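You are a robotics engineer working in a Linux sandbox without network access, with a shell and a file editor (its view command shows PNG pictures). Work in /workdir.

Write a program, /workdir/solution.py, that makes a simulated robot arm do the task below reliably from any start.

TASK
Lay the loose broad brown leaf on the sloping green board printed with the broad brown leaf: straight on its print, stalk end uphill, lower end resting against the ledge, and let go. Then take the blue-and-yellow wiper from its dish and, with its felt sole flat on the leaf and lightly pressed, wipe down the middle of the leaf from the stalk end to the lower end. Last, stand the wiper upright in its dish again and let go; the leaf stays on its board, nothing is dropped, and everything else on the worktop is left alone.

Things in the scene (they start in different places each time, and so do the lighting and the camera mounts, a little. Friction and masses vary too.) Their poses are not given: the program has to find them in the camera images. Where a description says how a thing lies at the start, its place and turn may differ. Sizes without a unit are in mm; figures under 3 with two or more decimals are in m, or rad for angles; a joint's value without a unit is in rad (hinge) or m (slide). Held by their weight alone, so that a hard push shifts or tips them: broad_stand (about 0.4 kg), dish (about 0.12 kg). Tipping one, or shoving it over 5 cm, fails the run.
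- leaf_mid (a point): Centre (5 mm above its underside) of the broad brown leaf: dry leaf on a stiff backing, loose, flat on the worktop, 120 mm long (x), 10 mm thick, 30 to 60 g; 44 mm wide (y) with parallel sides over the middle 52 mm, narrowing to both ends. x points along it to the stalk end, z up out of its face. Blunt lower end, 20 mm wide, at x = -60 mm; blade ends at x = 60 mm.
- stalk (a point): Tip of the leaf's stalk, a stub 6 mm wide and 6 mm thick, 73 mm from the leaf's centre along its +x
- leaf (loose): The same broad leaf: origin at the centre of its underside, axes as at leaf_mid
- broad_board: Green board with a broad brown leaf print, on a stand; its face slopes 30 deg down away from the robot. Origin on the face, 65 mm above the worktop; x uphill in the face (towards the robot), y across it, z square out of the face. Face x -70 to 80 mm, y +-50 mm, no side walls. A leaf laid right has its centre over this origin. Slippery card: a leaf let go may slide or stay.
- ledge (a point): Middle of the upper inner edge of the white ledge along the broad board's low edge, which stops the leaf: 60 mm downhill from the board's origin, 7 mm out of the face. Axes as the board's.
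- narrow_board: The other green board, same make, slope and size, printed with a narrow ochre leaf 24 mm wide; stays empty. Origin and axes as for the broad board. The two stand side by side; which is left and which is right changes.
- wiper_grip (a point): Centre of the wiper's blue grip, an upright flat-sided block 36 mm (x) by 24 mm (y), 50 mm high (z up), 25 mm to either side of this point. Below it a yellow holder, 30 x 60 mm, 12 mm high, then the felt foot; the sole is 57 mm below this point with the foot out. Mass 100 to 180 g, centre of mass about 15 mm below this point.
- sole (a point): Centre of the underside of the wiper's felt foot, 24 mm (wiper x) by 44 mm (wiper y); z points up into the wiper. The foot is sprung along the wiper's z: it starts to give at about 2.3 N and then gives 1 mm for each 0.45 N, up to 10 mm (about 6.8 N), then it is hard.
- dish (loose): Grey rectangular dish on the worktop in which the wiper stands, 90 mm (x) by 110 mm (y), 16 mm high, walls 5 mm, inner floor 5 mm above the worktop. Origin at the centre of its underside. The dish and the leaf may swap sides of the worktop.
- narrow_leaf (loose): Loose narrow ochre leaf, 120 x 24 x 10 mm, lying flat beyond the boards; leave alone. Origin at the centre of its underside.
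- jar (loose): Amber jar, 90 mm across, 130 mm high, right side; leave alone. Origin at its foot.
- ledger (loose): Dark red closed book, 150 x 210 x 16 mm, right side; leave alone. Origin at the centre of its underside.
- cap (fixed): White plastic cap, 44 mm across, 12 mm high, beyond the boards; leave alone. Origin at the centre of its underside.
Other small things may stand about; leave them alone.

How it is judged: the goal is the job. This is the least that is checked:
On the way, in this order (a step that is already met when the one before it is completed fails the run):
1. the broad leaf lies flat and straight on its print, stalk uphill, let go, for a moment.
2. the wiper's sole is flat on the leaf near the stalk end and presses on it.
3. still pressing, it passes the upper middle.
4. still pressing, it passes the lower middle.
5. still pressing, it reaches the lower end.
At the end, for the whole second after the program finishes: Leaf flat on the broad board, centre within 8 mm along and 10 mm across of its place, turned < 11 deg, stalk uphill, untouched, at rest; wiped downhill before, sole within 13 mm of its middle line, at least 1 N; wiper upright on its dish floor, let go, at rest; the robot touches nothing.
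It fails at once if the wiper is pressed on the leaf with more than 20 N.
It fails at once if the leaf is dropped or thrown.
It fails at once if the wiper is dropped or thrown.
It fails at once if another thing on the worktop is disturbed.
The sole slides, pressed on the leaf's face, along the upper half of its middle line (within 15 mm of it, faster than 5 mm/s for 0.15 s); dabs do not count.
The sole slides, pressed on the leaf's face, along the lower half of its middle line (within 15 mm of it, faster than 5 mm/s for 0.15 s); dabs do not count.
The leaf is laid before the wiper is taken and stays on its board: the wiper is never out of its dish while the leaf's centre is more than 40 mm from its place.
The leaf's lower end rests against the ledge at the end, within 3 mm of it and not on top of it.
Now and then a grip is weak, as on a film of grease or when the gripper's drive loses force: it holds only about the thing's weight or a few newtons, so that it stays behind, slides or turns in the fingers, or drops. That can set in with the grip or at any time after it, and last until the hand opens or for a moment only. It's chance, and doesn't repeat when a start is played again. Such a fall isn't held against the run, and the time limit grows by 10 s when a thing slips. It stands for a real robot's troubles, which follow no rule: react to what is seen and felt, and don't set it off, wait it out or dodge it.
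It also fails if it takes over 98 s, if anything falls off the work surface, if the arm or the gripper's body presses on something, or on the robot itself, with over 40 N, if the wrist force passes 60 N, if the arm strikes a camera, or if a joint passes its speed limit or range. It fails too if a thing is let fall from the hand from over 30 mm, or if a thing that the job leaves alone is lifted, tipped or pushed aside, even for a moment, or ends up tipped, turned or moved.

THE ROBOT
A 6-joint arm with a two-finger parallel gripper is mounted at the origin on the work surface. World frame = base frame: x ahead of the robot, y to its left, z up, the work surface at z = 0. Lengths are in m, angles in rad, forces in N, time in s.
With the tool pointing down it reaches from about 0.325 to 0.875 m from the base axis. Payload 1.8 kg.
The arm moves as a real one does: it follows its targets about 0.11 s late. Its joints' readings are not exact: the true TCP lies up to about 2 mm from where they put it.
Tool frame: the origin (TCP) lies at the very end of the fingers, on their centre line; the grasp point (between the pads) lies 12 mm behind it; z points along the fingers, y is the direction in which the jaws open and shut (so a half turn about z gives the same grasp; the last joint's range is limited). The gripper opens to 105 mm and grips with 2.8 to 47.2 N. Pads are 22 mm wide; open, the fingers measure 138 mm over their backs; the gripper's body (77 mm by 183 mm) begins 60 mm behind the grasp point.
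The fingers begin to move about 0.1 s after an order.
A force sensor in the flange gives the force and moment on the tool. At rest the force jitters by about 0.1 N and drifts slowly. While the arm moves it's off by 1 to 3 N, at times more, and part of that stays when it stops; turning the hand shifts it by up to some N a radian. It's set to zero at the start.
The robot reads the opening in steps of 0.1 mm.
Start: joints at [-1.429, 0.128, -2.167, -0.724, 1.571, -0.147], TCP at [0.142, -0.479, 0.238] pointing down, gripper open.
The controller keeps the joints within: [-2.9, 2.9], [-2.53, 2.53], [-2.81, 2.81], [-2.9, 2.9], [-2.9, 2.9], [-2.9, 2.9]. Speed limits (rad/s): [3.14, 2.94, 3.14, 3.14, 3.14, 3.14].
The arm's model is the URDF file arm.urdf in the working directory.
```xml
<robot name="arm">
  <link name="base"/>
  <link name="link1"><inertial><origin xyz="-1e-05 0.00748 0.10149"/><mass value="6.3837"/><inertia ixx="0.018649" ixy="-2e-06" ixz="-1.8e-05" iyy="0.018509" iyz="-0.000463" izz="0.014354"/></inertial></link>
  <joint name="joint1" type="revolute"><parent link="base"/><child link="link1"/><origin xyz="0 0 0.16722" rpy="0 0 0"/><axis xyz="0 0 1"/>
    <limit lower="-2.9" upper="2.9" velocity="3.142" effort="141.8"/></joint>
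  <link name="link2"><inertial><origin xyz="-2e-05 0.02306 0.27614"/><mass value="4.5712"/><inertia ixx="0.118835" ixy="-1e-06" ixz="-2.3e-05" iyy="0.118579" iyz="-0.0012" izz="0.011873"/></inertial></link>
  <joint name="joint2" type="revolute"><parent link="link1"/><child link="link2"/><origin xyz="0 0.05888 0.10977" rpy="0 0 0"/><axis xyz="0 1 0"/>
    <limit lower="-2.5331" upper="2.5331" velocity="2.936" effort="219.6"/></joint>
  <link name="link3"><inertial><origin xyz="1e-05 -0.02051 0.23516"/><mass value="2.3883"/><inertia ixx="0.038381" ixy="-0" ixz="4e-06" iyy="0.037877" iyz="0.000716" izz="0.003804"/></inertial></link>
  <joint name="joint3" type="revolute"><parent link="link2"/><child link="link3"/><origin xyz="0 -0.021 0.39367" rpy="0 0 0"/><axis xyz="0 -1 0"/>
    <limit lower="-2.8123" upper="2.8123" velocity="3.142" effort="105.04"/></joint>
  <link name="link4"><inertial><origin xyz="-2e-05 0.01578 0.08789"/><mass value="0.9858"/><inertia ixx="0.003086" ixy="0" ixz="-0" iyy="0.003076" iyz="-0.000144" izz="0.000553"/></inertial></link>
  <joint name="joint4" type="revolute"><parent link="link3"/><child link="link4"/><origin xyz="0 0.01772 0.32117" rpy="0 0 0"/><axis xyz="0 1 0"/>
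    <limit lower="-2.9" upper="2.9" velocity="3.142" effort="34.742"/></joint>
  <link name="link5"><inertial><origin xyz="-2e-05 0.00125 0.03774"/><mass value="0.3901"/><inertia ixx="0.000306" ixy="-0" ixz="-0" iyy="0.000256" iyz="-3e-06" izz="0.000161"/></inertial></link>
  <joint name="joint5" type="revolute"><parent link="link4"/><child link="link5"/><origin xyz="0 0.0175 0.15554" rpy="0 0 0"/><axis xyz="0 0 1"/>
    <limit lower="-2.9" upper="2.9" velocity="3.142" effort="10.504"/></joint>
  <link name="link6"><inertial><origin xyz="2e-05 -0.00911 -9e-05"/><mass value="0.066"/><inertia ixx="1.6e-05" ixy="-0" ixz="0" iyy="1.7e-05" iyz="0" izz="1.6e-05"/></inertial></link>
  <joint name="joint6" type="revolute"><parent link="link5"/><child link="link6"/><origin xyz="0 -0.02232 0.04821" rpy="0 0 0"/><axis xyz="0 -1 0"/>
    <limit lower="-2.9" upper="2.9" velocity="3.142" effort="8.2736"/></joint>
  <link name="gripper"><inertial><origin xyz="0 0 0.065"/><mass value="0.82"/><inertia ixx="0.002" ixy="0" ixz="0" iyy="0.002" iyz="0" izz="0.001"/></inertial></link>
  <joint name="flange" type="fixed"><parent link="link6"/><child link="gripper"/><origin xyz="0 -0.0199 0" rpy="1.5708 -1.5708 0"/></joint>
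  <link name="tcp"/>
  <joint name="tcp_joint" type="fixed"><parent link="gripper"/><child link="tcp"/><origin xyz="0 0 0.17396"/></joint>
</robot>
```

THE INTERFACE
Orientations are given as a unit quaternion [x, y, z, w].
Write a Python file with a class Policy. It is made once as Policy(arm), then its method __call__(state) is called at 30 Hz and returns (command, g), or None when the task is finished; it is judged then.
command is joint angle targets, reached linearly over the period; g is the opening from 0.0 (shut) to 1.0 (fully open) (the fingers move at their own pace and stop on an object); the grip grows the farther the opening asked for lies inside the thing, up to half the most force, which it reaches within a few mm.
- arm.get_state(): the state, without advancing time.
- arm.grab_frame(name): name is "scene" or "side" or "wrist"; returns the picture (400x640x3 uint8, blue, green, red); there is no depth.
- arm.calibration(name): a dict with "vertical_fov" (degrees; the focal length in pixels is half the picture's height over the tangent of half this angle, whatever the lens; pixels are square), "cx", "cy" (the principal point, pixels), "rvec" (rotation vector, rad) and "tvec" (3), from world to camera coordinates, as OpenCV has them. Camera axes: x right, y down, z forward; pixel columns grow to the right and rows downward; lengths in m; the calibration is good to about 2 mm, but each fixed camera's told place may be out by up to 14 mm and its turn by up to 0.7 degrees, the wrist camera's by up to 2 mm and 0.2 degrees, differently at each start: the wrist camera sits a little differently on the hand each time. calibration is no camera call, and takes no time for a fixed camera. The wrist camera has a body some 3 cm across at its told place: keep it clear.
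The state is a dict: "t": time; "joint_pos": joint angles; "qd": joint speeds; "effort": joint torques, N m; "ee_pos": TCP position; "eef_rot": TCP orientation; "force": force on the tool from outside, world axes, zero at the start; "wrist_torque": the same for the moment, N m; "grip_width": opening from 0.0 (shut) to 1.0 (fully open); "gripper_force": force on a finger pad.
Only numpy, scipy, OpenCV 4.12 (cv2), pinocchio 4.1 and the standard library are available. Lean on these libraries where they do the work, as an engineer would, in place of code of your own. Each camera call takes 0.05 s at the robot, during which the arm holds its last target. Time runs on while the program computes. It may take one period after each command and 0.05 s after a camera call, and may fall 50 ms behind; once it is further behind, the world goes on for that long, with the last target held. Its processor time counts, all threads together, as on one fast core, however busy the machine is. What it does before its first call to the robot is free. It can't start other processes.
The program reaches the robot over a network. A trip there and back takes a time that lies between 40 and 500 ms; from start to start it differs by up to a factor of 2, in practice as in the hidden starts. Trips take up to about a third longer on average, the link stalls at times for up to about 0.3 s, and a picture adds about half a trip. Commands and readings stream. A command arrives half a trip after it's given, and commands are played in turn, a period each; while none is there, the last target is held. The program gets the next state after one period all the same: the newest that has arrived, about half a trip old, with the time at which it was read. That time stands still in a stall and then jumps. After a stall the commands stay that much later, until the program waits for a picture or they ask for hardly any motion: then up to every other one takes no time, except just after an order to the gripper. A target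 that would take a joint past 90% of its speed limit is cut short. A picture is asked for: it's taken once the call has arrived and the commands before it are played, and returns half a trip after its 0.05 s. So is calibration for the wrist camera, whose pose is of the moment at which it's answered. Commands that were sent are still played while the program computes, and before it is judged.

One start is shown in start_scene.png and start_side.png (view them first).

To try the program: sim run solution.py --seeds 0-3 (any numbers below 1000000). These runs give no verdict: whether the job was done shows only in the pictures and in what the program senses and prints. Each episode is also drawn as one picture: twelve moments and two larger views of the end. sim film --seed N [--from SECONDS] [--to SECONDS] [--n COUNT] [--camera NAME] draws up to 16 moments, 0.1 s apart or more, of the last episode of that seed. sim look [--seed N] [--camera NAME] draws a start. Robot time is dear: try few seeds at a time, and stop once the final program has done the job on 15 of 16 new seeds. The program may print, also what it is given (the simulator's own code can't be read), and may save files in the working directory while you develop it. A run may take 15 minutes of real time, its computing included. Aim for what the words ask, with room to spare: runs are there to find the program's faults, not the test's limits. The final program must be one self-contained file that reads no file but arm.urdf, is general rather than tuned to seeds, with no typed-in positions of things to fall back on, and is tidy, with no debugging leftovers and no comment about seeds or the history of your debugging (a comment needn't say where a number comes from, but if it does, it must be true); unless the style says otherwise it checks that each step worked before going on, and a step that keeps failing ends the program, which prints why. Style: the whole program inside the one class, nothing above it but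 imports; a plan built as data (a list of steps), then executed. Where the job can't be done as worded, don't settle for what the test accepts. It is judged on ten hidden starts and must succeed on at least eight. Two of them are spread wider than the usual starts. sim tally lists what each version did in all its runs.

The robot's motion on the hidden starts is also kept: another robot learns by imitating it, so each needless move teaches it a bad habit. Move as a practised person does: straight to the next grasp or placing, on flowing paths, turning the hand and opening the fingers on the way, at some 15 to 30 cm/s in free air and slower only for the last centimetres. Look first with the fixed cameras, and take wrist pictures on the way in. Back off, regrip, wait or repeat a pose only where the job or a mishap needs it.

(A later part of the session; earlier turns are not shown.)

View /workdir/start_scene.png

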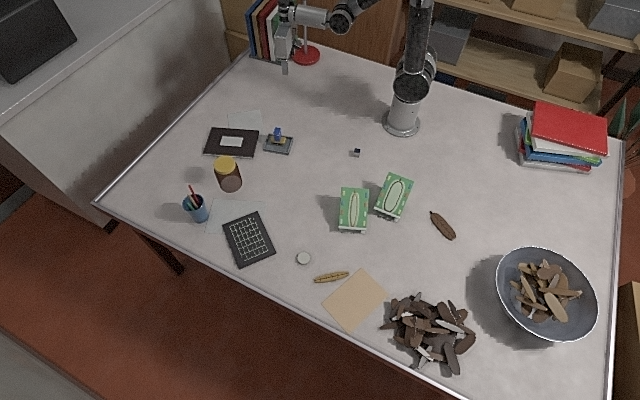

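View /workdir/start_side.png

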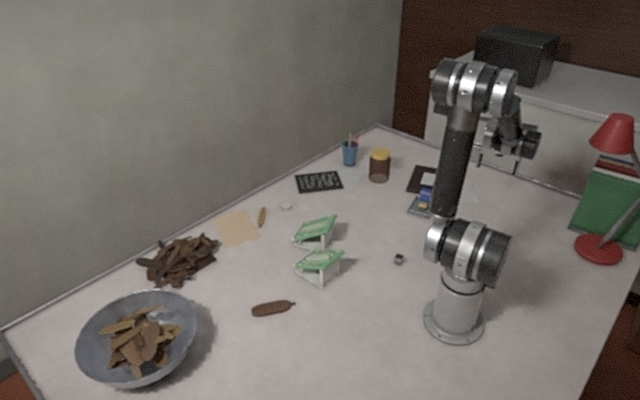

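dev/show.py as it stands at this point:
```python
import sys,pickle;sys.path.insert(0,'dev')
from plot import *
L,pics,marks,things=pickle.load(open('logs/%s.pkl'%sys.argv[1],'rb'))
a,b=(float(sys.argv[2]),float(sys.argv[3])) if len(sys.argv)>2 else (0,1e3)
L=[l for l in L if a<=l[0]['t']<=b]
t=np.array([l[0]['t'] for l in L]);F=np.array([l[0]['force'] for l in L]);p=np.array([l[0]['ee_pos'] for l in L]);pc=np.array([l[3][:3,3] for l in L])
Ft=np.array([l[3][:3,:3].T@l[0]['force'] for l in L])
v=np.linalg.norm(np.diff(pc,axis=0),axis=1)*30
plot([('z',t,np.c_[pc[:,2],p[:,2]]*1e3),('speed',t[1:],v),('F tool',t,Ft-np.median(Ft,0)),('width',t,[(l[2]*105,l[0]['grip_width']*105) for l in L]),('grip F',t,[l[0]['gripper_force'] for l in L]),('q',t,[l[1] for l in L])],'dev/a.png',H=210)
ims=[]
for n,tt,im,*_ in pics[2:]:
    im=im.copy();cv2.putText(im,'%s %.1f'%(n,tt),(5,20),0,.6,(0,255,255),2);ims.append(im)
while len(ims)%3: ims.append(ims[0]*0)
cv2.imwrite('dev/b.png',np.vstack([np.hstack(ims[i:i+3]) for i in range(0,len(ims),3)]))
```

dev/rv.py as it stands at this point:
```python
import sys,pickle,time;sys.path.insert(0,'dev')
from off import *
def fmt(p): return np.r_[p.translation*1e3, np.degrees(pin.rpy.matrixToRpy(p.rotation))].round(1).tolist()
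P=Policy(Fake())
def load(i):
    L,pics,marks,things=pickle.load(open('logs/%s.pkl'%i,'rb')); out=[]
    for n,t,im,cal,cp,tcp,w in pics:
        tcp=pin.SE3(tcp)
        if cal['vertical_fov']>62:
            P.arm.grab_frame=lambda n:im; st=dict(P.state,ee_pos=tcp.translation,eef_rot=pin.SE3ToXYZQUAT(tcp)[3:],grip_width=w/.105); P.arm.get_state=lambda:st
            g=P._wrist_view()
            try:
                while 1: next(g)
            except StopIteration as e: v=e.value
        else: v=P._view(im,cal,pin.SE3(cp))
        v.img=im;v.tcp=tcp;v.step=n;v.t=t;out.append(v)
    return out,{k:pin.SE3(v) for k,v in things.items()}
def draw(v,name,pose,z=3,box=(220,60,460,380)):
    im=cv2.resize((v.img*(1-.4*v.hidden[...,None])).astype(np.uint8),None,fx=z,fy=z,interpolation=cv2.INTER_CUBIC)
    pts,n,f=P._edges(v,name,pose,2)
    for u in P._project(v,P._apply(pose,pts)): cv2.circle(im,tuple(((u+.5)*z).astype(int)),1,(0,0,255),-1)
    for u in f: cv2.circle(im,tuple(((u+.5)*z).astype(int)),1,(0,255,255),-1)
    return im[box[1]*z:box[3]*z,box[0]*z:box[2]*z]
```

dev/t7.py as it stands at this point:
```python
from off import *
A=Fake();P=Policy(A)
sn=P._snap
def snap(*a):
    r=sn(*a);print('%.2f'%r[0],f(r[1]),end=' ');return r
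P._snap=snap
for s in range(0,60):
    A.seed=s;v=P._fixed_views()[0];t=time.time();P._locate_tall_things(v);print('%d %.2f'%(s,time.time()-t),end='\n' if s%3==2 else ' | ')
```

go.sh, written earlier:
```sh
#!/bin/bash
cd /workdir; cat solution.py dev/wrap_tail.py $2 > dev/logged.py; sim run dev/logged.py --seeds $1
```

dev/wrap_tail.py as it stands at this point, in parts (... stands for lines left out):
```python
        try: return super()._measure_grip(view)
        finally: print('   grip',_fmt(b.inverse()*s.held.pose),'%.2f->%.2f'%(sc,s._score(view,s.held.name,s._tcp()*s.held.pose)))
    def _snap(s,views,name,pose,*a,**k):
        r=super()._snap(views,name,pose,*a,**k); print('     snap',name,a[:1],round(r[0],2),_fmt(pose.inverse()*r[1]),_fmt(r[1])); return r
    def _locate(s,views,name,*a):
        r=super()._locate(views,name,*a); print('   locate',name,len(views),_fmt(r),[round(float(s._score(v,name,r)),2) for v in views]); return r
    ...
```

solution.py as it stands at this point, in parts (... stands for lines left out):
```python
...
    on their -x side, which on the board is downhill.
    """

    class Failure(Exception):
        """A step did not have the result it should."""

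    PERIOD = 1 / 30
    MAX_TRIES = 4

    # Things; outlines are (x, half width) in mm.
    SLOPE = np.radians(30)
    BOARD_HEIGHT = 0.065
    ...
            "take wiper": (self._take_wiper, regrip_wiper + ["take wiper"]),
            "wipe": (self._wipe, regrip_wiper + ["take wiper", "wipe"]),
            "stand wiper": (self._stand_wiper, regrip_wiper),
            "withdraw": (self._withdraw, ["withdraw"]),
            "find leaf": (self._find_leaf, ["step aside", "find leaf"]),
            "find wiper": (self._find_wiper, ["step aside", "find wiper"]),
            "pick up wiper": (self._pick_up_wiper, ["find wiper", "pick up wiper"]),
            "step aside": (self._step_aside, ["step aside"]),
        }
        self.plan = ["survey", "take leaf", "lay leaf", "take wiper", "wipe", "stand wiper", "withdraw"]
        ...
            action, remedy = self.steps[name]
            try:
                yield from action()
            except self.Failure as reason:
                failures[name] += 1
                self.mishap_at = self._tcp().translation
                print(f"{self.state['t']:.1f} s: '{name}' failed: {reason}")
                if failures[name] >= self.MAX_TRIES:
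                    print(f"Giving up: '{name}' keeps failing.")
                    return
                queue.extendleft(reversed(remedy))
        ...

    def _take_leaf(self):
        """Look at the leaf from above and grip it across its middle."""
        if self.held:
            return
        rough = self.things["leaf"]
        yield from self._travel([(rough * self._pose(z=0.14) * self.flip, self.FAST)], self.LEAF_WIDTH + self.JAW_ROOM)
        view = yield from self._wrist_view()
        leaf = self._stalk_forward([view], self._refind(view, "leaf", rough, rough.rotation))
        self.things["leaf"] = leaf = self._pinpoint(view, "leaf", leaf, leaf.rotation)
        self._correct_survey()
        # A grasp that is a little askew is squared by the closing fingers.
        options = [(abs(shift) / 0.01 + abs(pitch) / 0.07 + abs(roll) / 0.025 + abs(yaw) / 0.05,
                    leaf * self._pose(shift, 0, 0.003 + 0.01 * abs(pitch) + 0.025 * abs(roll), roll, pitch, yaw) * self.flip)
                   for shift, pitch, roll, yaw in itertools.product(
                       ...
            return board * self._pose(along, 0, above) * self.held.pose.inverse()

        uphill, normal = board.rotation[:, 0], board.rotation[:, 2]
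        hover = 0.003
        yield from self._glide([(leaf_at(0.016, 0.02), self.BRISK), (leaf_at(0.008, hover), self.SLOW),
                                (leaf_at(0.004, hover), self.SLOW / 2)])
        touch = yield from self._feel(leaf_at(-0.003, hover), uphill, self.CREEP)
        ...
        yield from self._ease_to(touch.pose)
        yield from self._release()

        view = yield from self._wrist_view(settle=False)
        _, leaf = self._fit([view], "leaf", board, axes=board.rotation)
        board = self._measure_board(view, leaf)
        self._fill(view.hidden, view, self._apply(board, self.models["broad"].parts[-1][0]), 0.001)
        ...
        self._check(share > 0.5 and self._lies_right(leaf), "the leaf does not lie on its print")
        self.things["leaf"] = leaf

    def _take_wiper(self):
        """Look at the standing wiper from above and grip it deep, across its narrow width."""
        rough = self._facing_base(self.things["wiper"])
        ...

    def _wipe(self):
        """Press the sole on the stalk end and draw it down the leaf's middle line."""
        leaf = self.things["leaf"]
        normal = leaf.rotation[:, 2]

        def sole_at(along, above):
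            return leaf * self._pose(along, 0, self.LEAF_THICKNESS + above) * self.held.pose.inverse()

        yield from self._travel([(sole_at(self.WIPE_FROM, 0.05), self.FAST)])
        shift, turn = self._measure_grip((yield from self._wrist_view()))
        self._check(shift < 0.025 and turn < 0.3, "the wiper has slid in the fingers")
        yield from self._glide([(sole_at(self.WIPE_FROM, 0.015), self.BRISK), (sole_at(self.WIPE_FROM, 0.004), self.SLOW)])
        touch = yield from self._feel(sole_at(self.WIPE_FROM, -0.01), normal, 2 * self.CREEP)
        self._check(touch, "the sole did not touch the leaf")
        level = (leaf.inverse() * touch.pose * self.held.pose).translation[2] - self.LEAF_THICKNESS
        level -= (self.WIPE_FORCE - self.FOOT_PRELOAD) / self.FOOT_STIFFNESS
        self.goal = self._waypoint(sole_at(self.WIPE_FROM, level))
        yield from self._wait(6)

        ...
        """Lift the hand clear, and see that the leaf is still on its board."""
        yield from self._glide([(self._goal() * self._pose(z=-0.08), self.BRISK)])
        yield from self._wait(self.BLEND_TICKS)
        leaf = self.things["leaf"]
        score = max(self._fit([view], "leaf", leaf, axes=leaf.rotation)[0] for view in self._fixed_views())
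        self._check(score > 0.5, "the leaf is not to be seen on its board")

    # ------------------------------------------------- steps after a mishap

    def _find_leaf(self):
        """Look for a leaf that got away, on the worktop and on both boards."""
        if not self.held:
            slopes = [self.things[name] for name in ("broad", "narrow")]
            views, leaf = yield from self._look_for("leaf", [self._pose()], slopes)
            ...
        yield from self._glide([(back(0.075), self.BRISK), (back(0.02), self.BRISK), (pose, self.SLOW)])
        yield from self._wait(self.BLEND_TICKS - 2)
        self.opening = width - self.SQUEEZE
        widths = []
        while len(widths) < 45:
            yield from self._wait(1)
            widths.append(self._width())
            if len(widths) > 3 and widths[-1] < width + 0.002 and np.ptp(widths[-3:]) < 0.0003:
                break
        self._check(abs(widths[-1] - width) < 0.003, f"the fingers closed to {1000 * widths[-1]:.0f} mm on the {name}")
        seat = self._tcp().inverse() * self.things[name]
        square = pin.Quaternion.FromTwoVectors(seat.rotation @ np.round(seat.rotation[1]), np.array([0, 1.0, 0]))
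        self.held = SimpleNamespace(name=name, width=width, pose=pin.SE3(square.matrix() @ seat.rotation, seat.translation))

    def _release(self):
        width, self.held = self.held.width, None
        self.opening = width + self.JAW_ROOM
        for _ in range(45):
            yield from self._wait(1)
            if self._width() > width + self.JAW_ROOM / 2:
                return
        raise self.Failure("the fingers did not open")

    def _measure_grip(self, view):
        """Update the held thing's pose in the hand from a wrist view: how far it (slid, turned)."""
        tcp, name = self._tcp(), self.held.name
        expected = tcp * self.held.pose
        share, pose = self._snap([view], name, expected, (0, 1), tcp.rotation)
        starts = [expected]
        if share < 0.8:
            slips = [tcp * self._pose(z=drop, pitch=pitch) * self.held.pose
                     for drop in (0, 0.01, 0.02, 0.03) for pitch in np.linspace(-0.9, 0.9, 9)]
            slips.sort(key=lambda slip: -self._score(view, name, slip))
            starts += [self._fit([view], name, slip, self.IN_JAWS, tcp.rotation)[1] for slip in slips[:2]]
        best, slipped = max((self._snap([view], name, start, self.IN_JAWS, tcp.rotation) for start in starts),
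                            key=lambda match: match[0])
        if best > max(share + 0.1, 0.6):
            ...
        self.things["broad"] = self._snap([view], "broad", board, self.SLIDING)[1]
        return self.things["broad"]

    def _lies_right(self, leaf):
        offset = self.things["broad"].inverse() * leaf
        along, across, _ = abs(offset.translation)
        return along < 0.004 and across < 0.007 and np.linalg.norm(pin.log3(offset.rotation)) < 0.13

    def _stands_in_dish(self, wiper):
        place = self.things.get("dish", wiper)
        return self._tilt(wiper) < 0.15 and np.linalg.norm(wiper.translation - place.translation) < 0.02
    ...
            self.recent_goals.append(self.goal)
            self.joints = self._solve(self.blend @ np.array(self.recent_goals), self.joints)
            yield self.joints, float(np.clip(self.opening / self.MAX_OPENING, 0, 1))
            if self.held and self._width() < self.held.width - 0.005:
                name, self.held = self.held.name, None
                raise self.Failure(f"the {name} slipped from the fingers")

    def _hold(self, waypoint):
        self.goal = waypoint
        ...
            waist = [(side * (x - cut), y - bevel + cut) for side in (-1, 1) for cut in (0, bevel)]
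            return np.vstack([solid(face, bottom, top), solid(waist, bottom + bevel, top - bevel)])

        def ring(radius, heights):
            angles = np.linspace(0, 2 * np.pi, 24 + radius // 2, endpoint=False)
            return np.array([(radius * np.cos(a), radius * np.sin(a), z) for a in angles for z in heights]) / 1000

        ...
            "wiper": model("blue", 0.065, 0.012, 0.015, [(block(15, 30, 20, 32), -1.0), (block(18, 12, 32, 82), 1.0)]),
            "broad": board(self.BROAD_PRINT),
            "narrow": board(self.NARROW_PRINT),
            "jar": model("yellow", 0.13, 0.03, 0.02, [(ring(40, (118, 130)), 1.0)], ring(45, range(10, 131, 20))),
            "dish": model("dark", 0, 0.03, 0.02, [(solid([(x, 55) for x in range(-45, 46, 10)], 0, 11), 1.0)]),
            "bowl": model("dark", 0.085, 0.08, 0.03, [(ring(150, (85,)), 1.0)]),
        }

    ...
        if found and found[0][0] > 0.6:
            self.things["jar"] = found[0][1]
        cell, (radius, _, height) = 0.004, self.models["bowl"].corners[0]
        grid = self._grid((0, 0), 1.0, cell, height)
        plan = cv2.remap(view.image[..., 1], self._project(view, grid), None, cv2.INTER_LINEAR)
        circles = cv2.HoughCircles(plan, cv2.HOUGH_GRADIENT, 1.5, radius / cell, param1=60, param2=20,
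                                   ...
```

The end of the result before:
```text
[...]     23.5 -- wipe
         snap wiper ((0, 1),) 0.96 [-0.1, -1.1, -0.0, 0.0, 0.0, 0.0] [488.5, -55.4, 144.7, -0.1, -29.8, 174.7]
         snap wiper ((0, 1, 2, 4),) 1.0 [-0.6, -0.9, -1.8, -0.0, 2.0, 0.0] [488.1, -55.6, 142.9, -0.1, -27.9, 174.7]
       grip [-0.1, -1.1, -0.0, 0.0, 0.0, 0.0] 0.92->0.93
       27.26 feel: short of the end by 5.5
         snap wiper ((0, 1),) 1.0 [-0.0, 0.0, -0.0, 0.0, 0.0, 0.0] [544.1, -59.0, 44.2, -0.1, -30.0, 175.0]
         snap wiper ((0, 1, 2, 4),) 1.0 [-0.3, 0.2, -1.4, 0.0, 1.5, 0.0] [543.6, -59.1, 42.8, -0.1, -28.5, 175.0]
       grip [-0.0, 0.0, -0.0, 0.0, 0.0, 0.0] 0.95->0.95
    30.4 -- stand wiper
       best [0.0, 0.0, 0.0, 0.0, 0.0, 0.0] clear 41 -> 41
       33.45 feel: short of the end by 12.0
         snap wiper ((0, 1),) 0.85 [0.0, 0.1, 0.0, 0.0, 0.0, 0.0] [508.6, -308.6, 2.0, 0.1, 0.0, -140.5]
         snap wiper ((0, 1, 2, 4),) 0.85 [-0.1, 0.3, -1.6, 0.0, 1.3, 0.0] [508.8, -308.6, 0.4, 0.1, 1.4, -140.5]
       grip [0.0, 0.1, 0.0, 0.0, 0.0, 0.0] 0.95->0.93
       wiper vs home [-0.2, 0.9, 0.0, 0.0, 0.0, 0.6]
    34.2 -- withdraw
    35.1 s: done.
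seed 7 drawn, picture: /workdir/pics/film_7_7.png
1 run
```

```bash
cd /workdir; python3 dev/show.py 85372 5 21; cat > dev/t8.py <<'E'
from rv import *
V,T=load(85372)
v=V[6];print(v.step)
cv2.imwrite('dev/c.png',np.hstack([draw(v,'leaf',T['leaf'],3),draw(v,'broad',T['broad'],3),cv2.resize(v.img[60:380,220:460],None,fx=3,fy=3,interpolation=cv2.INTER_CUBIC)]))
E
python3 dev/t8.py
```

View /workdir/dev/a.png

View /workdir/dev/c.png

```text
lay leaf
```

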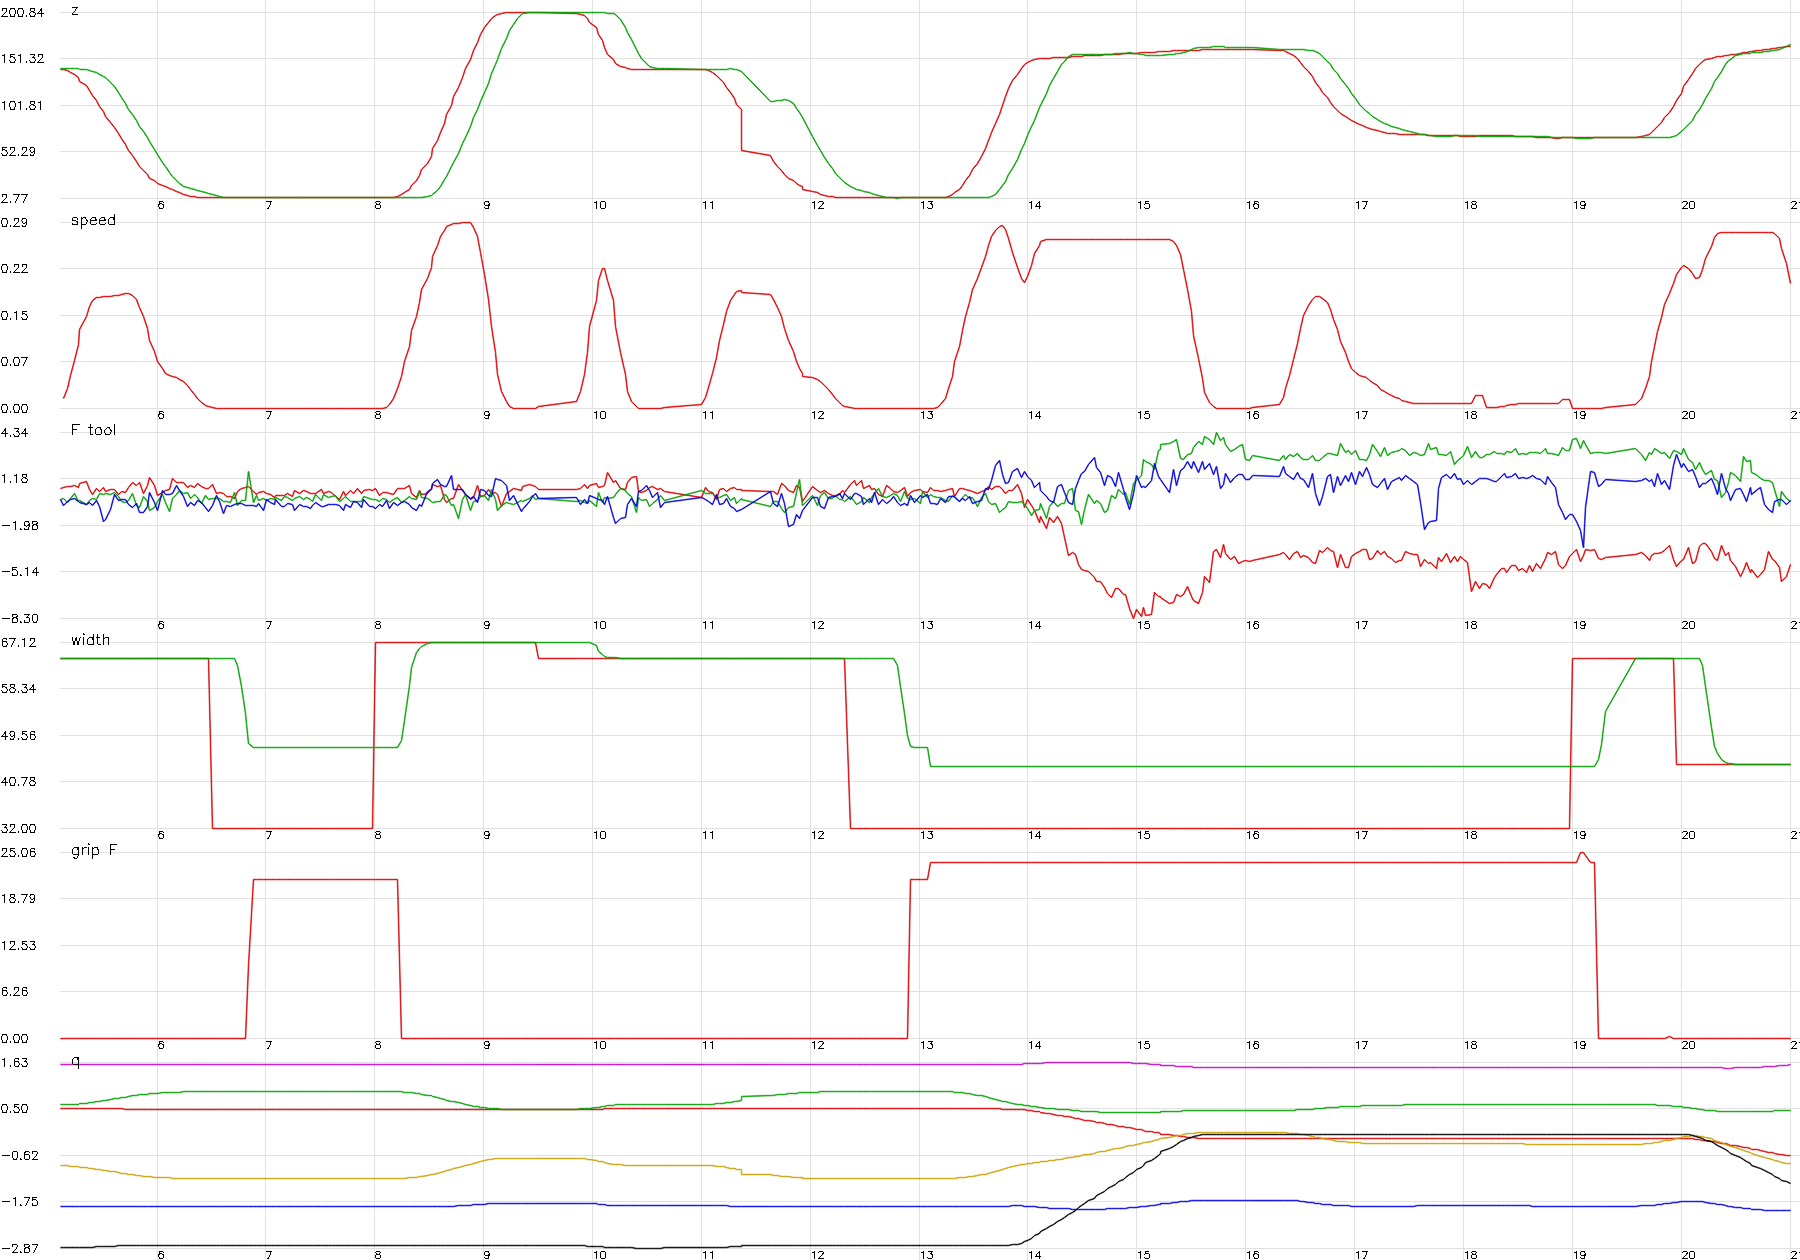

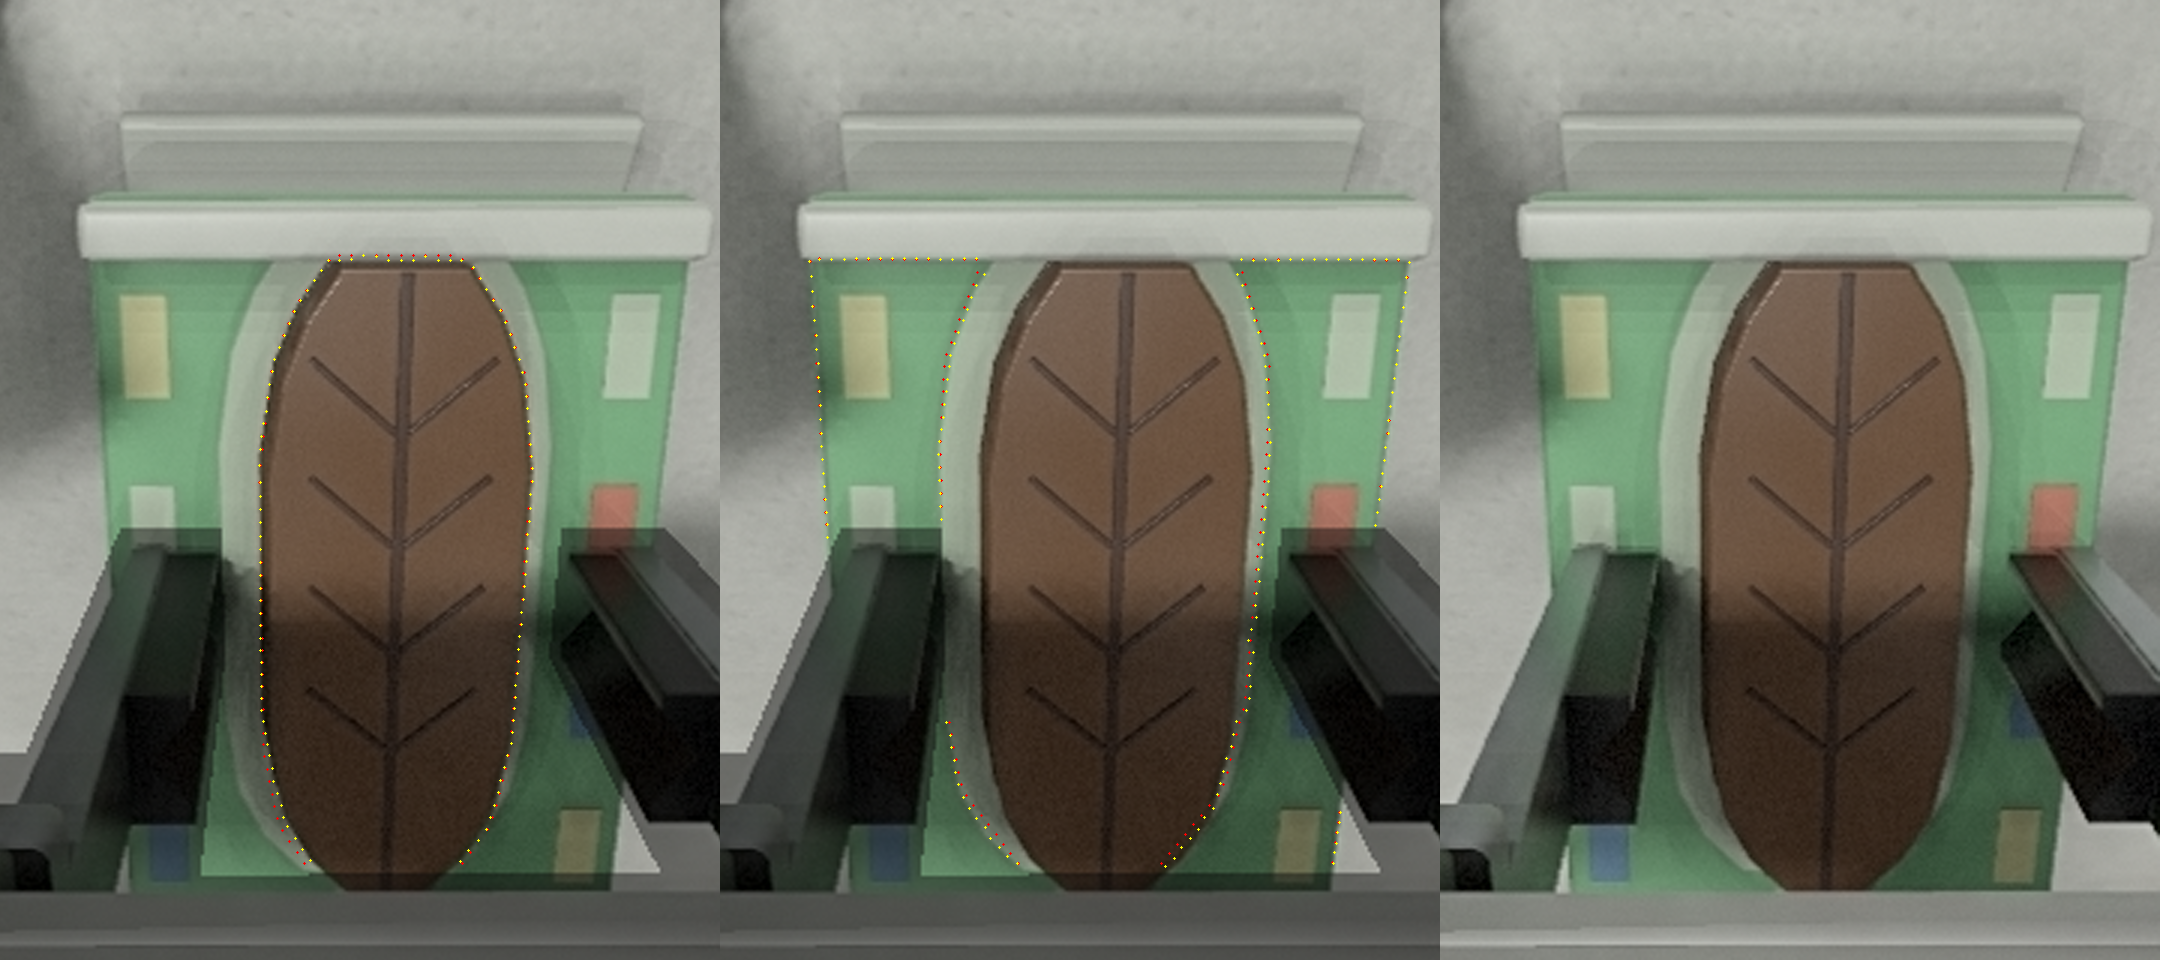

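```bash
cd /workdir; python3 - <<'E'
s=open('solution.py').read()
def rep(a,b,n=1):
    global s
    assert s.count(a)>=1,a
    s=s.replace(a,b)
rep("        # A grasp that is a little askew is squared by the closing fingers.\n","        # A slightly askew grasp serves where room is short or the last joint is at its limit.\n")
rep("hover = 0.003\n","hover = 0.0038\n")
a=s.index("        view = yield from self._wrist_view(settle=False)\n        _, leaf"); b=s.index("    def _take_wiper")
s=s[:a]+'''        self._check(self._leaf_lies_right((yield from self._wrist_view(settle=False))), "the leaf does not lie on its print")

'''+s[b:]
rep('''        leaf = self.things["leaf"]
        normal = leaf.rotation[:, 2]

        def sole_at(along, above):
            return leaf * self._pose(along, 0, self.LEAF_THICKNESS + above) * self.held.pose.inverse()

        yield from self._travel([(sole_at(self.WIPE_FROM, 0.05), self.FAST)])
        shift, turn = self._measure_grip((yield from self._wrist_view()))
        self._check(shift < 0.025 and turn < 0.3, "the wiper has slid in the fingers")
''','''        def sole_at(along, above):
            return self.things["leaf"] * self._pose(along, 0, self.LEAF_THICKNESS + above) * self.held.pose.inverse()

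        yield from self._travel([(sole_at(self.WIPE_FROM, 0.05), self.FAST)])
        view = yield from self._wrist_view()
        shift, turn = self._measure_grip(view)
        self._check(shift < 0.025 and turn < 0.3, "the wiper has slid in the fingers")
        if not self._leaf_lies_right(self._without(view, "wiper", self._tcp() * self.held.pose)):
            raise self.Failure("the leaf has moved", ["stand wiper", "find leaf"] + self.plan[1:5])
        leaf = self.things["leaf"]
        normal = leaf.rotation[:, 2]
''')
a=s.index("    def _lies_right"); b=s.index("    def _stands_in_dish")
s=s[:a]+'''    def _leaf_lies_right(self, view):
        """Update the poses of the board and of the leaf on it; is it straight, and down at the ledge?"""
        board = self.things["broad"]
        _, leaf = self._fit([view], "leaf", board, axes=board.rotation)
        board = self._measure_board(view, leaf)
        self._fill(view.hidden, view, self._apply(board, self.models["broad"].parts[-1][0]), 0.001)
        share, leaf = self._snap([view], "leaf", leaf, self.SLIDING, board.rotation)
        offset = board.inverse() * leaf
        along, across, _ = offset.translation
        turn = pin.rpy.matrixToRpy(offset.rotation)[2]
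        self.things["leaf"] = board * self._pose(y=across, yaw=turn)
        return share > 0.5 and abs(along) < 0.0045 and abs(across) < 0.007 and abs(turn) < 0.13

'''+s[b:]
rep('''    class Failure(Exception):
        """A step did not have the result it should."""
''','''    class Failure(Exception):
        """A step did not have the result it should; it may name its own remedy."""

        def __init__(self, reason, remedy=None):
            super().__init__(reason)
            self.remedy = remedy
''')
rep('''            except self.Failure as reason:
''','''            except self.Failure as failure:
                remedy = failure.remedy or remedy
''')
rep("failed: {reason}","failed: {failure}")
rep('''                if failures[name] >= self.MAX_TRIES:
                    print(f"Giving up: '{name}' keeps failing.")''','''                if not remedy or failures[name] >= self.MAX_TRIES:
                    print(f"Giving up at '{name}'.")''')
rep('(self._withdraw, ["withdraw"])','(self._withdraw, [])')
rep('(self._step_aside, ["step aside"])','(self._step_aside, [])')
rep('''        score = max(self._fit([view], "leaf", leaf, axes=leaf.rotation)[0] for view in self._fixed_views())
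        self._check(score > 0.5, "the leaf is not to be seen on its board")''','''        found = [match for view in self._fixed_views()
                 for match in self._search(view, "leaf", [leaf], leaf.translation, 0.06, axes=leaf.rotation)]
        self._check(any(score > 0.6 for score, _ in found), "the leaf is not to be seen on its board")''')
a=s.index("        widths = []\n"); b=s.index("    def _release")
s=s[:a]+'''        widths = []
        while len(widths) < 45:
            yield from self._wait(1)
            widths.append(self._width())
            if len(widths) > 3 and widths[-1] < width + 0.008 and np.ptp(widths[-3:]) < 0.0003:
                break
        self._check(-0.003 < widths[-1] - width < 0.008, f"the fingers closed to {1000 * widths[-1]:.0f} mm on the {name}")
        self.held = SimpleNamespace(name=name, width=width, square=False, pose=self._tcp().inverse() * self.things[name])

    def _watch_grip(self):
        """The opening tells when a thing has come square to the pads, and when it is gone."""
        held, excess = self.held, self._width() - self.held.width
        if excess < -0.005:
            self.held = None
            raise self.Failure(f"the {held.name} slipped from the fingers")
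        if excess < 0.0003 and not held.square:
            rotation = held.pose.rotation
            turn = pin.Quaternion.FromTwoVectors(rotation @ np.round(rotation[1]), np.array([0, 1.0, 0]))
            held.pose, held.square = pin.SE3(turn.matrix() @ rotation, held.pose.translation), True

'''+s[b:]
rep('''            if self.held and self._width() < self.held.width - 0.005:
                name, self.held = self.held.name, None
                raise self.Failure(f"the {name} slipped from the fingers")
''','''            if self.held:
                self._watch_grip()
''')
rep('''        share, pose = self._snap([view], name, expected, (0, 1), tcp.rotation)
''','''        askew = () if self.held.square else (5,)
        if askew:
            expected = self._fit([view], name, expected, self.PLANAR, tcp.rotation)[1]
        share, pose = self._snap([view], name, expected, (0, 1) + askew, tcp.rotation)
''')
rep("self._snap([view], name, start, self.IN_JAWS, tcp.rotation)","self._snap([view], name, start, self.IN_JAWS + askew, tcp.rotation)")
rep("if self._width() > width + self.JAW_ROOM / 2:","if self._width() > width + 0.7 * self.JAW_ROOM:")
rep('''        def ring(radius, heights):
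            angles = np.linspace(0, 2 * np.pi, 24 + radius // 2, endpoint=False)''','''        def ring(radius, heights, count=24):
            angles = np.linspace(0, 2 * np.pi, count, endpoint=False)''')
rep("ring(45, range(10, 131, 20))","ring(45, range(10, 131, 20), 48)")
rep("[(ring(150, (85,)), 1.0)])","[(ring(150, [85]), 1.0)], ring(152, [85], 120))")
rep("grid = self._grid((0, 0), 1.0, cell, height)","grid = self._grid((0.9, 0), 0.9, cell, height)")
open('solution.py','w').write(s)
t=open('dev/wrap_tail.py').read()
a=t.index("    def _lies_right");b=t.index("    def _stands_in")
t=t[:a]+'''    def _leaf_lies_right(s,v):
        r=super()._leaf_lies_right(v); print('   leaf on board',r,_fmt(s.things['broad'].inverse()*s.last_snap),'share %.2f'%s.last_share); return r
'''+t[b:]
t=t.replace("print('     snap',name,a[:1],round(r[0],2),_fmt(pose.inverse()*r[1]),_fmt(r[1])); return r","s.last_share,s.last_snap=r\n        if VERBOSE or r[0]<.75: print('     snap',name,a[:1],round(r[0],2),_fmt(pose.inverse()*r[1]),_fmt(r[1]))\n        return r")+"VERBOSE=False\n"
open('dev/wrap_tail.py','w').write(t)
E
OMP_NUM_THREADS=1 python3 dev/t7.py; for s in 39 44 50 15; do dev/go.sh $s; done
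```

```text
0.94 ( 563, 655,   0) 0 0.04 | 0.92 ( 561, 654,   0) 1 0.04 | 0.80 ( 563, 656,   0) 2 0.03
0.36 ( 802, -55,   0) 0.33 ( 538, 672,   0) 0.38 ( 528,  78,   0) 3 0.05 | 0.39 ( 697, 680,   0) 0.28 ( 526, 156,   0) 0.25 ( 826,-660,   0) 4 0.05 | 0.53 ( 634, 587,   0) 0.35 ( 656,-409,   0) 0.31 ( 554,-303,   0) 5 0.05
0.87 ( 559, 656,   0) 6 0.03 | 0.95 ( 562, 657,   0) 7 0.03 | 0.89 ( 550, 650,   0) 8 0.03
0.97 ( 562, 655,   0) 9 0.03 | 0.51 ( 671, 614,   0) 0.25 ( 822,-160,   0) 10 0.04 | 0.83 ( 561, 652,   0) 11 0.03
0.87 ( 561, 659,   0) 12 0.03 | 0.97 ( 562, 655,   0) 13 0.03 | 0.87 ( 564, 654,   0) 14 0.03
0.86 ( 559, 655,   0) 15 0.04 | 0.64 ( 563, 649,   0) 16 0.03 | 1.00 ( 561, 654,   0) 17 0.03
0.94 ( 559, 656,   0) 18 0.03 | 0.97 ( 559, 656,   0) 19 0.04 | 0.95 ( 558, 655,   0) 20 0.03
1.00 ( 559, 655,   0) 21 0.03 | 0.86 ( 562, 658,   0) 22 0.03 | 0.98 ( 565, 657,   0) 23 0.03
0.98 ( 561, 655,   0) 24 0.03 | 0.94 ( 560, 657,   0) 25 0.04 | 0.84 ( 559, 657,   0) 26 0.03
0.65 ( 558, 661,   0) 27 0.03 | 0.57 ( 565, 652,   0) 0.31 ( 825, 164,   0) 0.25 ( 828,-107,   0) 28 0.05 | 0.61 ( 555, 650,   0) 29 0.04
0.87 ( 560, 656,   0) 30 0.03 | 0.87 ( 562, 653,   0) 31 0.03 | 0.95 ( 559, 657,   0) 32 0.04
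1.00 ( 561, 656,   0) 33 0.04 | 0.94 ( 560, 656,   0) 34 0.04 | 0.42 ( 691, 680,   0) 35 0.03
0.98 ( 560, 657,   0) 36 0.04 | 0.97 ( 562, 655,   0) 37 0.03 | 0.98 ( 559, 657,   0) 38 0.04
0.81 ( 557, 658,   0) 39 0.03 | 0.92 ( 561, 656,   0) 40 0.03 | 0.92 ( 562, 655,   0) 41 0.03
0.98 ( 562, 656,   0) 42 0.03 | 0.90 ( 561, 655,   0) 43 0.04 | 0.97 ( 559, 656,   0) 44 0.04
0.97 ( 561, 655,   0) 45 0.04 | 0.51 ( 701, 647,   0) 0.27 ( 651, 374,   0) 0.19 ( 152, 693,   0) 46 0.05 | 0.87 ( 560, 656,   0) 47 0.04
0.90 ( 564, 656,   0) 48 0.04 | 0.67 ( 577, 624,   0) 49 0.04 | 0.91 ( 559, 655,   0) 50 0.04
0.56 ( 658, 583,   0) 0.29 ( 583,-400,   0) 0.23 ( 695, -16,   0) 51 0.05 | 0.90 ( 556, 656,   0) 52 0.04 | 0.97 ( 559, 656,   0) 53 0.04
0.92 ( 560, 656,   0) 54 0.04 | 0.95 ( 561, 655,   0) 55 0.04 | 0.95 ( 561, 655,   0) 56 0.03
0.94 ( 561, 656,   0) 57 0.03 | 0.95 ( 558, 658,   0) 58 0.03 | 0.95 ( 560, 657,   0) 59 0.03
seed 39: ran (31.61 s, 0.55 s of it while the program computed)
  peaks (forces smoothed over 0.04 s; joint_speed as a share of its limit): {'wrist_N': 7.08, 'joint_speed': 0.54}
  printed:
    0.1 -- survey
    id 79881
       locate leaf 2 [381.4, -264.7, 0.0, 0.0, -0.0, 134.5] [0.95, 0.5]
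       locate wiper 2 [433.7, 247.8, 5.0, 0.0, -0.0, 156.2] [0.94, 0.37]
    0.1 -- take leaf
       best [0.0, 0.0, 0.0, 0.0, -0.0, 16.0] clear 90 -> 95
    5.3 -- lay leaf
       grip [1.2, 1.2, 0.0, 0.0, 0.0, -1.2] 0.92->0.92
       10.05 feel: short of the end by 8.0
       10.97 feel: short of the end by 6.7
       leaf on board True [1.3, -0.0, 1.2, 0.0, -0.0, -0.1] share 1.00
    11.9 -- take wiper
       wiper vs home [0.0, 0.0, 0.0, 0.0, 0.0, 0.0]
       best [0.0, 0.0, 0.0, 0.0, -0.0, 0.0] clear 31 -> 31
    16.7 -- wipe
       grip [-0.1, 2.0, -0.0, 0.0, 0.0, 0.0] 0.93->0.94
       leaf on board True [1.9, -0.1, 1.2, 0.0, 0.0, -0.1] share 1.00
       20.77 feel: short of the end by 11.0
       grip [0.1, -0.1, 0.0, 0.0, 0.0, 0.0] 0.95->0.92
    24.0 -- stand wiper
       best [0.0, 0.0, 0.0, -0.0, -0.0, 0.0] clear 41 -> 41
       27.93 feel: short of the end by 11.8
       grip [-0.1, 0.1, -0.0, 0.0, -0.0, 0.0] 0.92->0.96
       wiper vs home [0.2, -0.1, 0.0, 0.0, -0.0, 0.2]
    28.9 -- withdraw
    29.8 s: done.
seed 39 drawn, picture: /workdir/pics/film_8_39.png
1 run
seed 44: ran (29.29 s, 0.59 s of it while the program computed)
  peaks (forces smoothed over 0.04 s; joint_speed as a share of its limit): {'wrist_N': 10.01, 'joint_speed': 0.55}
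  printed:
    0.1 -- survey
    id 57404
       locate leaf 2 [474.1, -188.8, 0.0, 0.0, 0.0, -4.7] [0.94, 0.47]
       locate wiper 2 [576.4, 312.7, 5.0, 0.0, -0.0, 21.4] [0.91, 0.63]
    0.1 -- take leaf
       best [13.0, 0.0, -1.4, 0.0, -8.0, 0.0] clear -9 -> 18
    5.5 -- lay leaf
       grip [-1.4, -0.3, -0.2, 0.0, 0.0, 0.0] 0.92->0.93
       10.57 feel: short of the end by 3.8
       11.87 feel: short of the end by 3.8
       leaf on board True [1.2, -1.5, 1.2, 0.1, 0.0, 0.1] share 0.90
    12.5 -- take wiper
       wiper vs home [0.0, 0.0, 0.0, 0.0, 0.0, 0.0]
       best [0.0, 0.0, 0.0, 0.0, -0.0, 0.0] clear 31 -> 31
    16.5 -- wipe
       grip [0.7, -0.8, 0.0, 0.0, 0.0, 0.0] 0.91->0.92
       leaf on board True [1.8, -1.5, 1.5, -0.0, -0.0, 0.1] share 0.99
       19.81 feel: short of the end by 10.7
       grip [-0.0, -0.1, -0.0, 0.0, 0.0, 0.0] 0.94->0.94
    23.0 -- stand wiper
       best [0.0, 0.0, -0.0, -0.0, 0.0, 0.0] clear 41 -> 41
       25.79 feel: short of the end by 12.0
       grip [0.1, -0.0, 0.0, 0.0, 0.0, 0.0] 0.94->0.91
       wiper vs home [0.1, 0.0, 0.0, 0.0, 0.0, 0.8]
    26.7 -- withdraw
    27.6 s: done.
seed 44 drawn, picture: /workdir/pics/film_9_44.png
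1 run
seed 50: ran (30.47 s, 0.57 s of it while the program computed)
  peaks (forces smoothed over 0.04 s; joint_speed as a share of its limit): {'wrist_N': 9.16, 'joint_speed': 0.45}
  printed:
    0.1 -- survey
    id 53068
       locate leaf 2 [478.0, 444.4, 0.0, 0.0, -0.0, 122.8] [0.96, 0.81]
       locate wiper 2 [456.0, -243.0, 5.0, 0.0, -0.0, 168.7] [0.91, 0.89]
    0.1 -- take leaf
       best [13.0, 0.0, -1.4, 0.0, -8.0, 8.0] clear -6 -> 17
    7.1 -- lay leaf
         snap leaf ((0, 1, 5),) 0.74 [0.6, 0.3, 0.1, -0.1, 0.0, 0.4] [548.9, 58.9, 164.6, -2.5, -21.6, -163.7]
       grip [2.7, 1.1, 0.5, 0.5, 3.2, -1.3] 0.88->0.95
       11.55 feel: short of the end by 7.7
       11.70 feel: short of the end by 8.8
       leaf on board True [3.1, 1.7, -0.9, -0.1, 0.0, -0.1] share 0.91
    12.3 -- take wiper
       wiper vs home [0.0, 0.0, 0.0, 0.0, 0.0, 0.0]
       best [0.0, 0.0, -6.0, 0.0, 0.0, 0.0] clear 9 -> 15
    16.6 -- wipe
       grip [0.4, 1.1, 0.0, 0.0, 0.0, 0.0] 0.93->0.94
       leaf on board True [0.8, 0.6, 9.6, -0.1, -0.0, -0.1] share 0.91
       20.27 feel: short of the end by 11.1
       grip [-0.0, -0.1, -0.0, -0.0, -0.0, 0.0] 0.94->0.94
    23.5 -- stand wiper
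       best [0.0, 0.0, 0.0, 0.0, -0.0, 0.0] clear 15 -> 15
       26.98 feel: short of the end by 11.6
       grip [0.1, 0.1, 0.0, -0.0, -0.0, 0.0] 0.95->0.94
       wiper vs home [0.1, 0.6, 0.0, -0.0, -0.0, 1.0]
    27.9 -- withdraw
    28.8 s: done.
seed 50 drawn, picture: /workdir/pics/film_10_50.png
1 run
seed 15: ran (55.63 s, 0.89 s of it while the program computed)
  peaks (forces smoothed over 0.04 s; joint_speed as a share of its limit): {'wrist_N': 23.07, 'joint_speed': 0.59}
  printed:
    0.1 -- survey
    id 98066
       locate leaf 2 [492.3, -433.4, 0.0, 0.0, -0.0, 91.3] [0.94, 0.62]
       locate wiper 2 [462.2, 278.6, 5.0, 0.0, -0.0, 164.7] [0.95, 0.73]
    0.1 -- take leaf
       best [13.0, 0.0, -0.0, 0.0, 0.0, 0.0] clear 6 -> 18
    5.0 -- lay leaf
       grip [-1.3, -0.5, 0.0, 0.0, 0.0, 0.0] 0.91->0.91
       11.75 feel: short of the end by None
       12.42 feel: short of the end by 8.8
       leaf on board True [2.7, -1.5, 1.5, 0.1, 0.0, -0.5] share 0.96
    13.1 -- take wiper
       wiper vs home [0.0, 0.0, 0.0, 0.0, 0.0, 0.0]
       best [0.0, 0.0, -0.0, 0.0, -0.0, 0.0] clear 31 -> 31
    16.9 -- wipe
       grip [-1.1, -1.0, -0.0, 0.0, 0.0, 0.0] 0.93->0.94
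       leaf on board True [2.4, -1.7, 1.7, 0.0, -0.0, -0.3] share 0.94
       20.21 feel: short of the end by 10.3
    21.0 s: 'wipe' failed: the sole presses with 1.0 N
    21.0 -- find wiper
    21.0 -- pick up wiper
    21.0 -- stand wiper
       best [0.0, 0.0, 0.0, 0.0, -0.0, 0.0] clear 40 -> 40
       23.68 feel: short of the end by 11.7
         snap wiper ((0, 1),) 0.73 [0.2, 0.1, 0.0, 0.0, -0.0, -0.0] [459.8, 276.0, 1.8, -0.0, 0.1, 162.8]
       grip [-1.2, 0.1, -0.1, 0.0, 1.9, -0.0] 0.96->0.96
       wiper vs home [-0.3, 0.3, 0.0, -0.0, -0.0, 1.3]
    24.6 -- take wiper
       wiper vs home [-1.3, -0.7, 0.0, -0.0, -0.0, 0.6]
       best [0.0, 0.0, 0.0, 0.0, -0.0, 0.0] clear 30 -> 30
    27.7 -- wipe
       grip [1.4, -1.8, -0.0, 0.0, -0.0, -0.0] 0.92->0.93
       leaf on board True [2.2, -1.7, 1.9, 0.3, -0.0, -0.2] share 0.97
       31.12 feel: short of the end by 9.7
    31.9 s: 'wipe' failed: the sole presses with 1.3 N
    31.9 -- find wiper
    31.9 -- pick up wiper
    31.9 -- stand wiper
       best [0.0, 0.0, 0.0, 0.0, -0.0, 0.0] clear 41 -> 41
       34.83 feel: short of the end by 11.4
         snap wiper ((0, 1),) 0.75 [0.1, 0.3, -0.0, 0.0, -0.0, -0.0] [459.1, 275.6, -0.3, 0.0, -0.0, 162.8]
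       grip [-0.8, 0.0, 1.0, 0.0, 0.7, -0.0] 0.95->0.94
       wiper vs home [-0.1, 0.3, 0.0, -0.0, -0.0, 0.5]
    35.9 -- take wiper
       wiper vs home [-0.9, -0.8, 0.0, -0.0, -0.0, 0.5]
       best [0.0, 0.0, 0.0, 0.0, -0.0, 0.0] clear 30 -> 30
    39.2 -- wipe
       grip [1.5, -1.7, -0.0, 0.0, -0.0, -0.0] 0.89->0.92
       leaf on board True [2.2, -1.7, 2.0, 0.1, -0.0, -0.2] share 0.97
       42.58 feel: short of the end by 9.2
    43.4 s: 'wipe' failed: the sole presses with 1.3 N
    43.4 -- find wiper
    43.4 -- pick up wiper
    43.4 -- stand wiper
       best [0.0, 0.0, 0.0, 0.0, -0.0, 0.0] clear 41 -> 41
       46.07 feel: short of the end by 12.0
       grip [0.1, 0.0, -0.0, 0.0, -0.0, -0.0] 0.94->0.95
       wiper vs home [-0.4, -0.1, 0.0, -0.0, -0.0, 1.5]
    47.0 -- take wiper
       wiper vs home [-1.3, -1.1, 0.0, -0.0, -0.0, 0.5]
       best [0.0, 0.0, 0.0, 0.0, -0.0, 0.0] clear 30 -> 30
    50.0 -- wipe
       grip [0.4, -1.7, 0.5, -0.0, 0.8, -0.0] 0.90->0.95
       leaf on board True [2.1, -1.8, 2.4, 0.2, 0.0, -0.1] share 0.98
       53.42 feel: short of the end by 9.8
    54.2 s: 'wipe' failed: the sole presses with 0.8 N
    Giving up at 'wipe'.
seed 15 drawn, picture: /workdir/pics/film_11_15.png
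1 run
```

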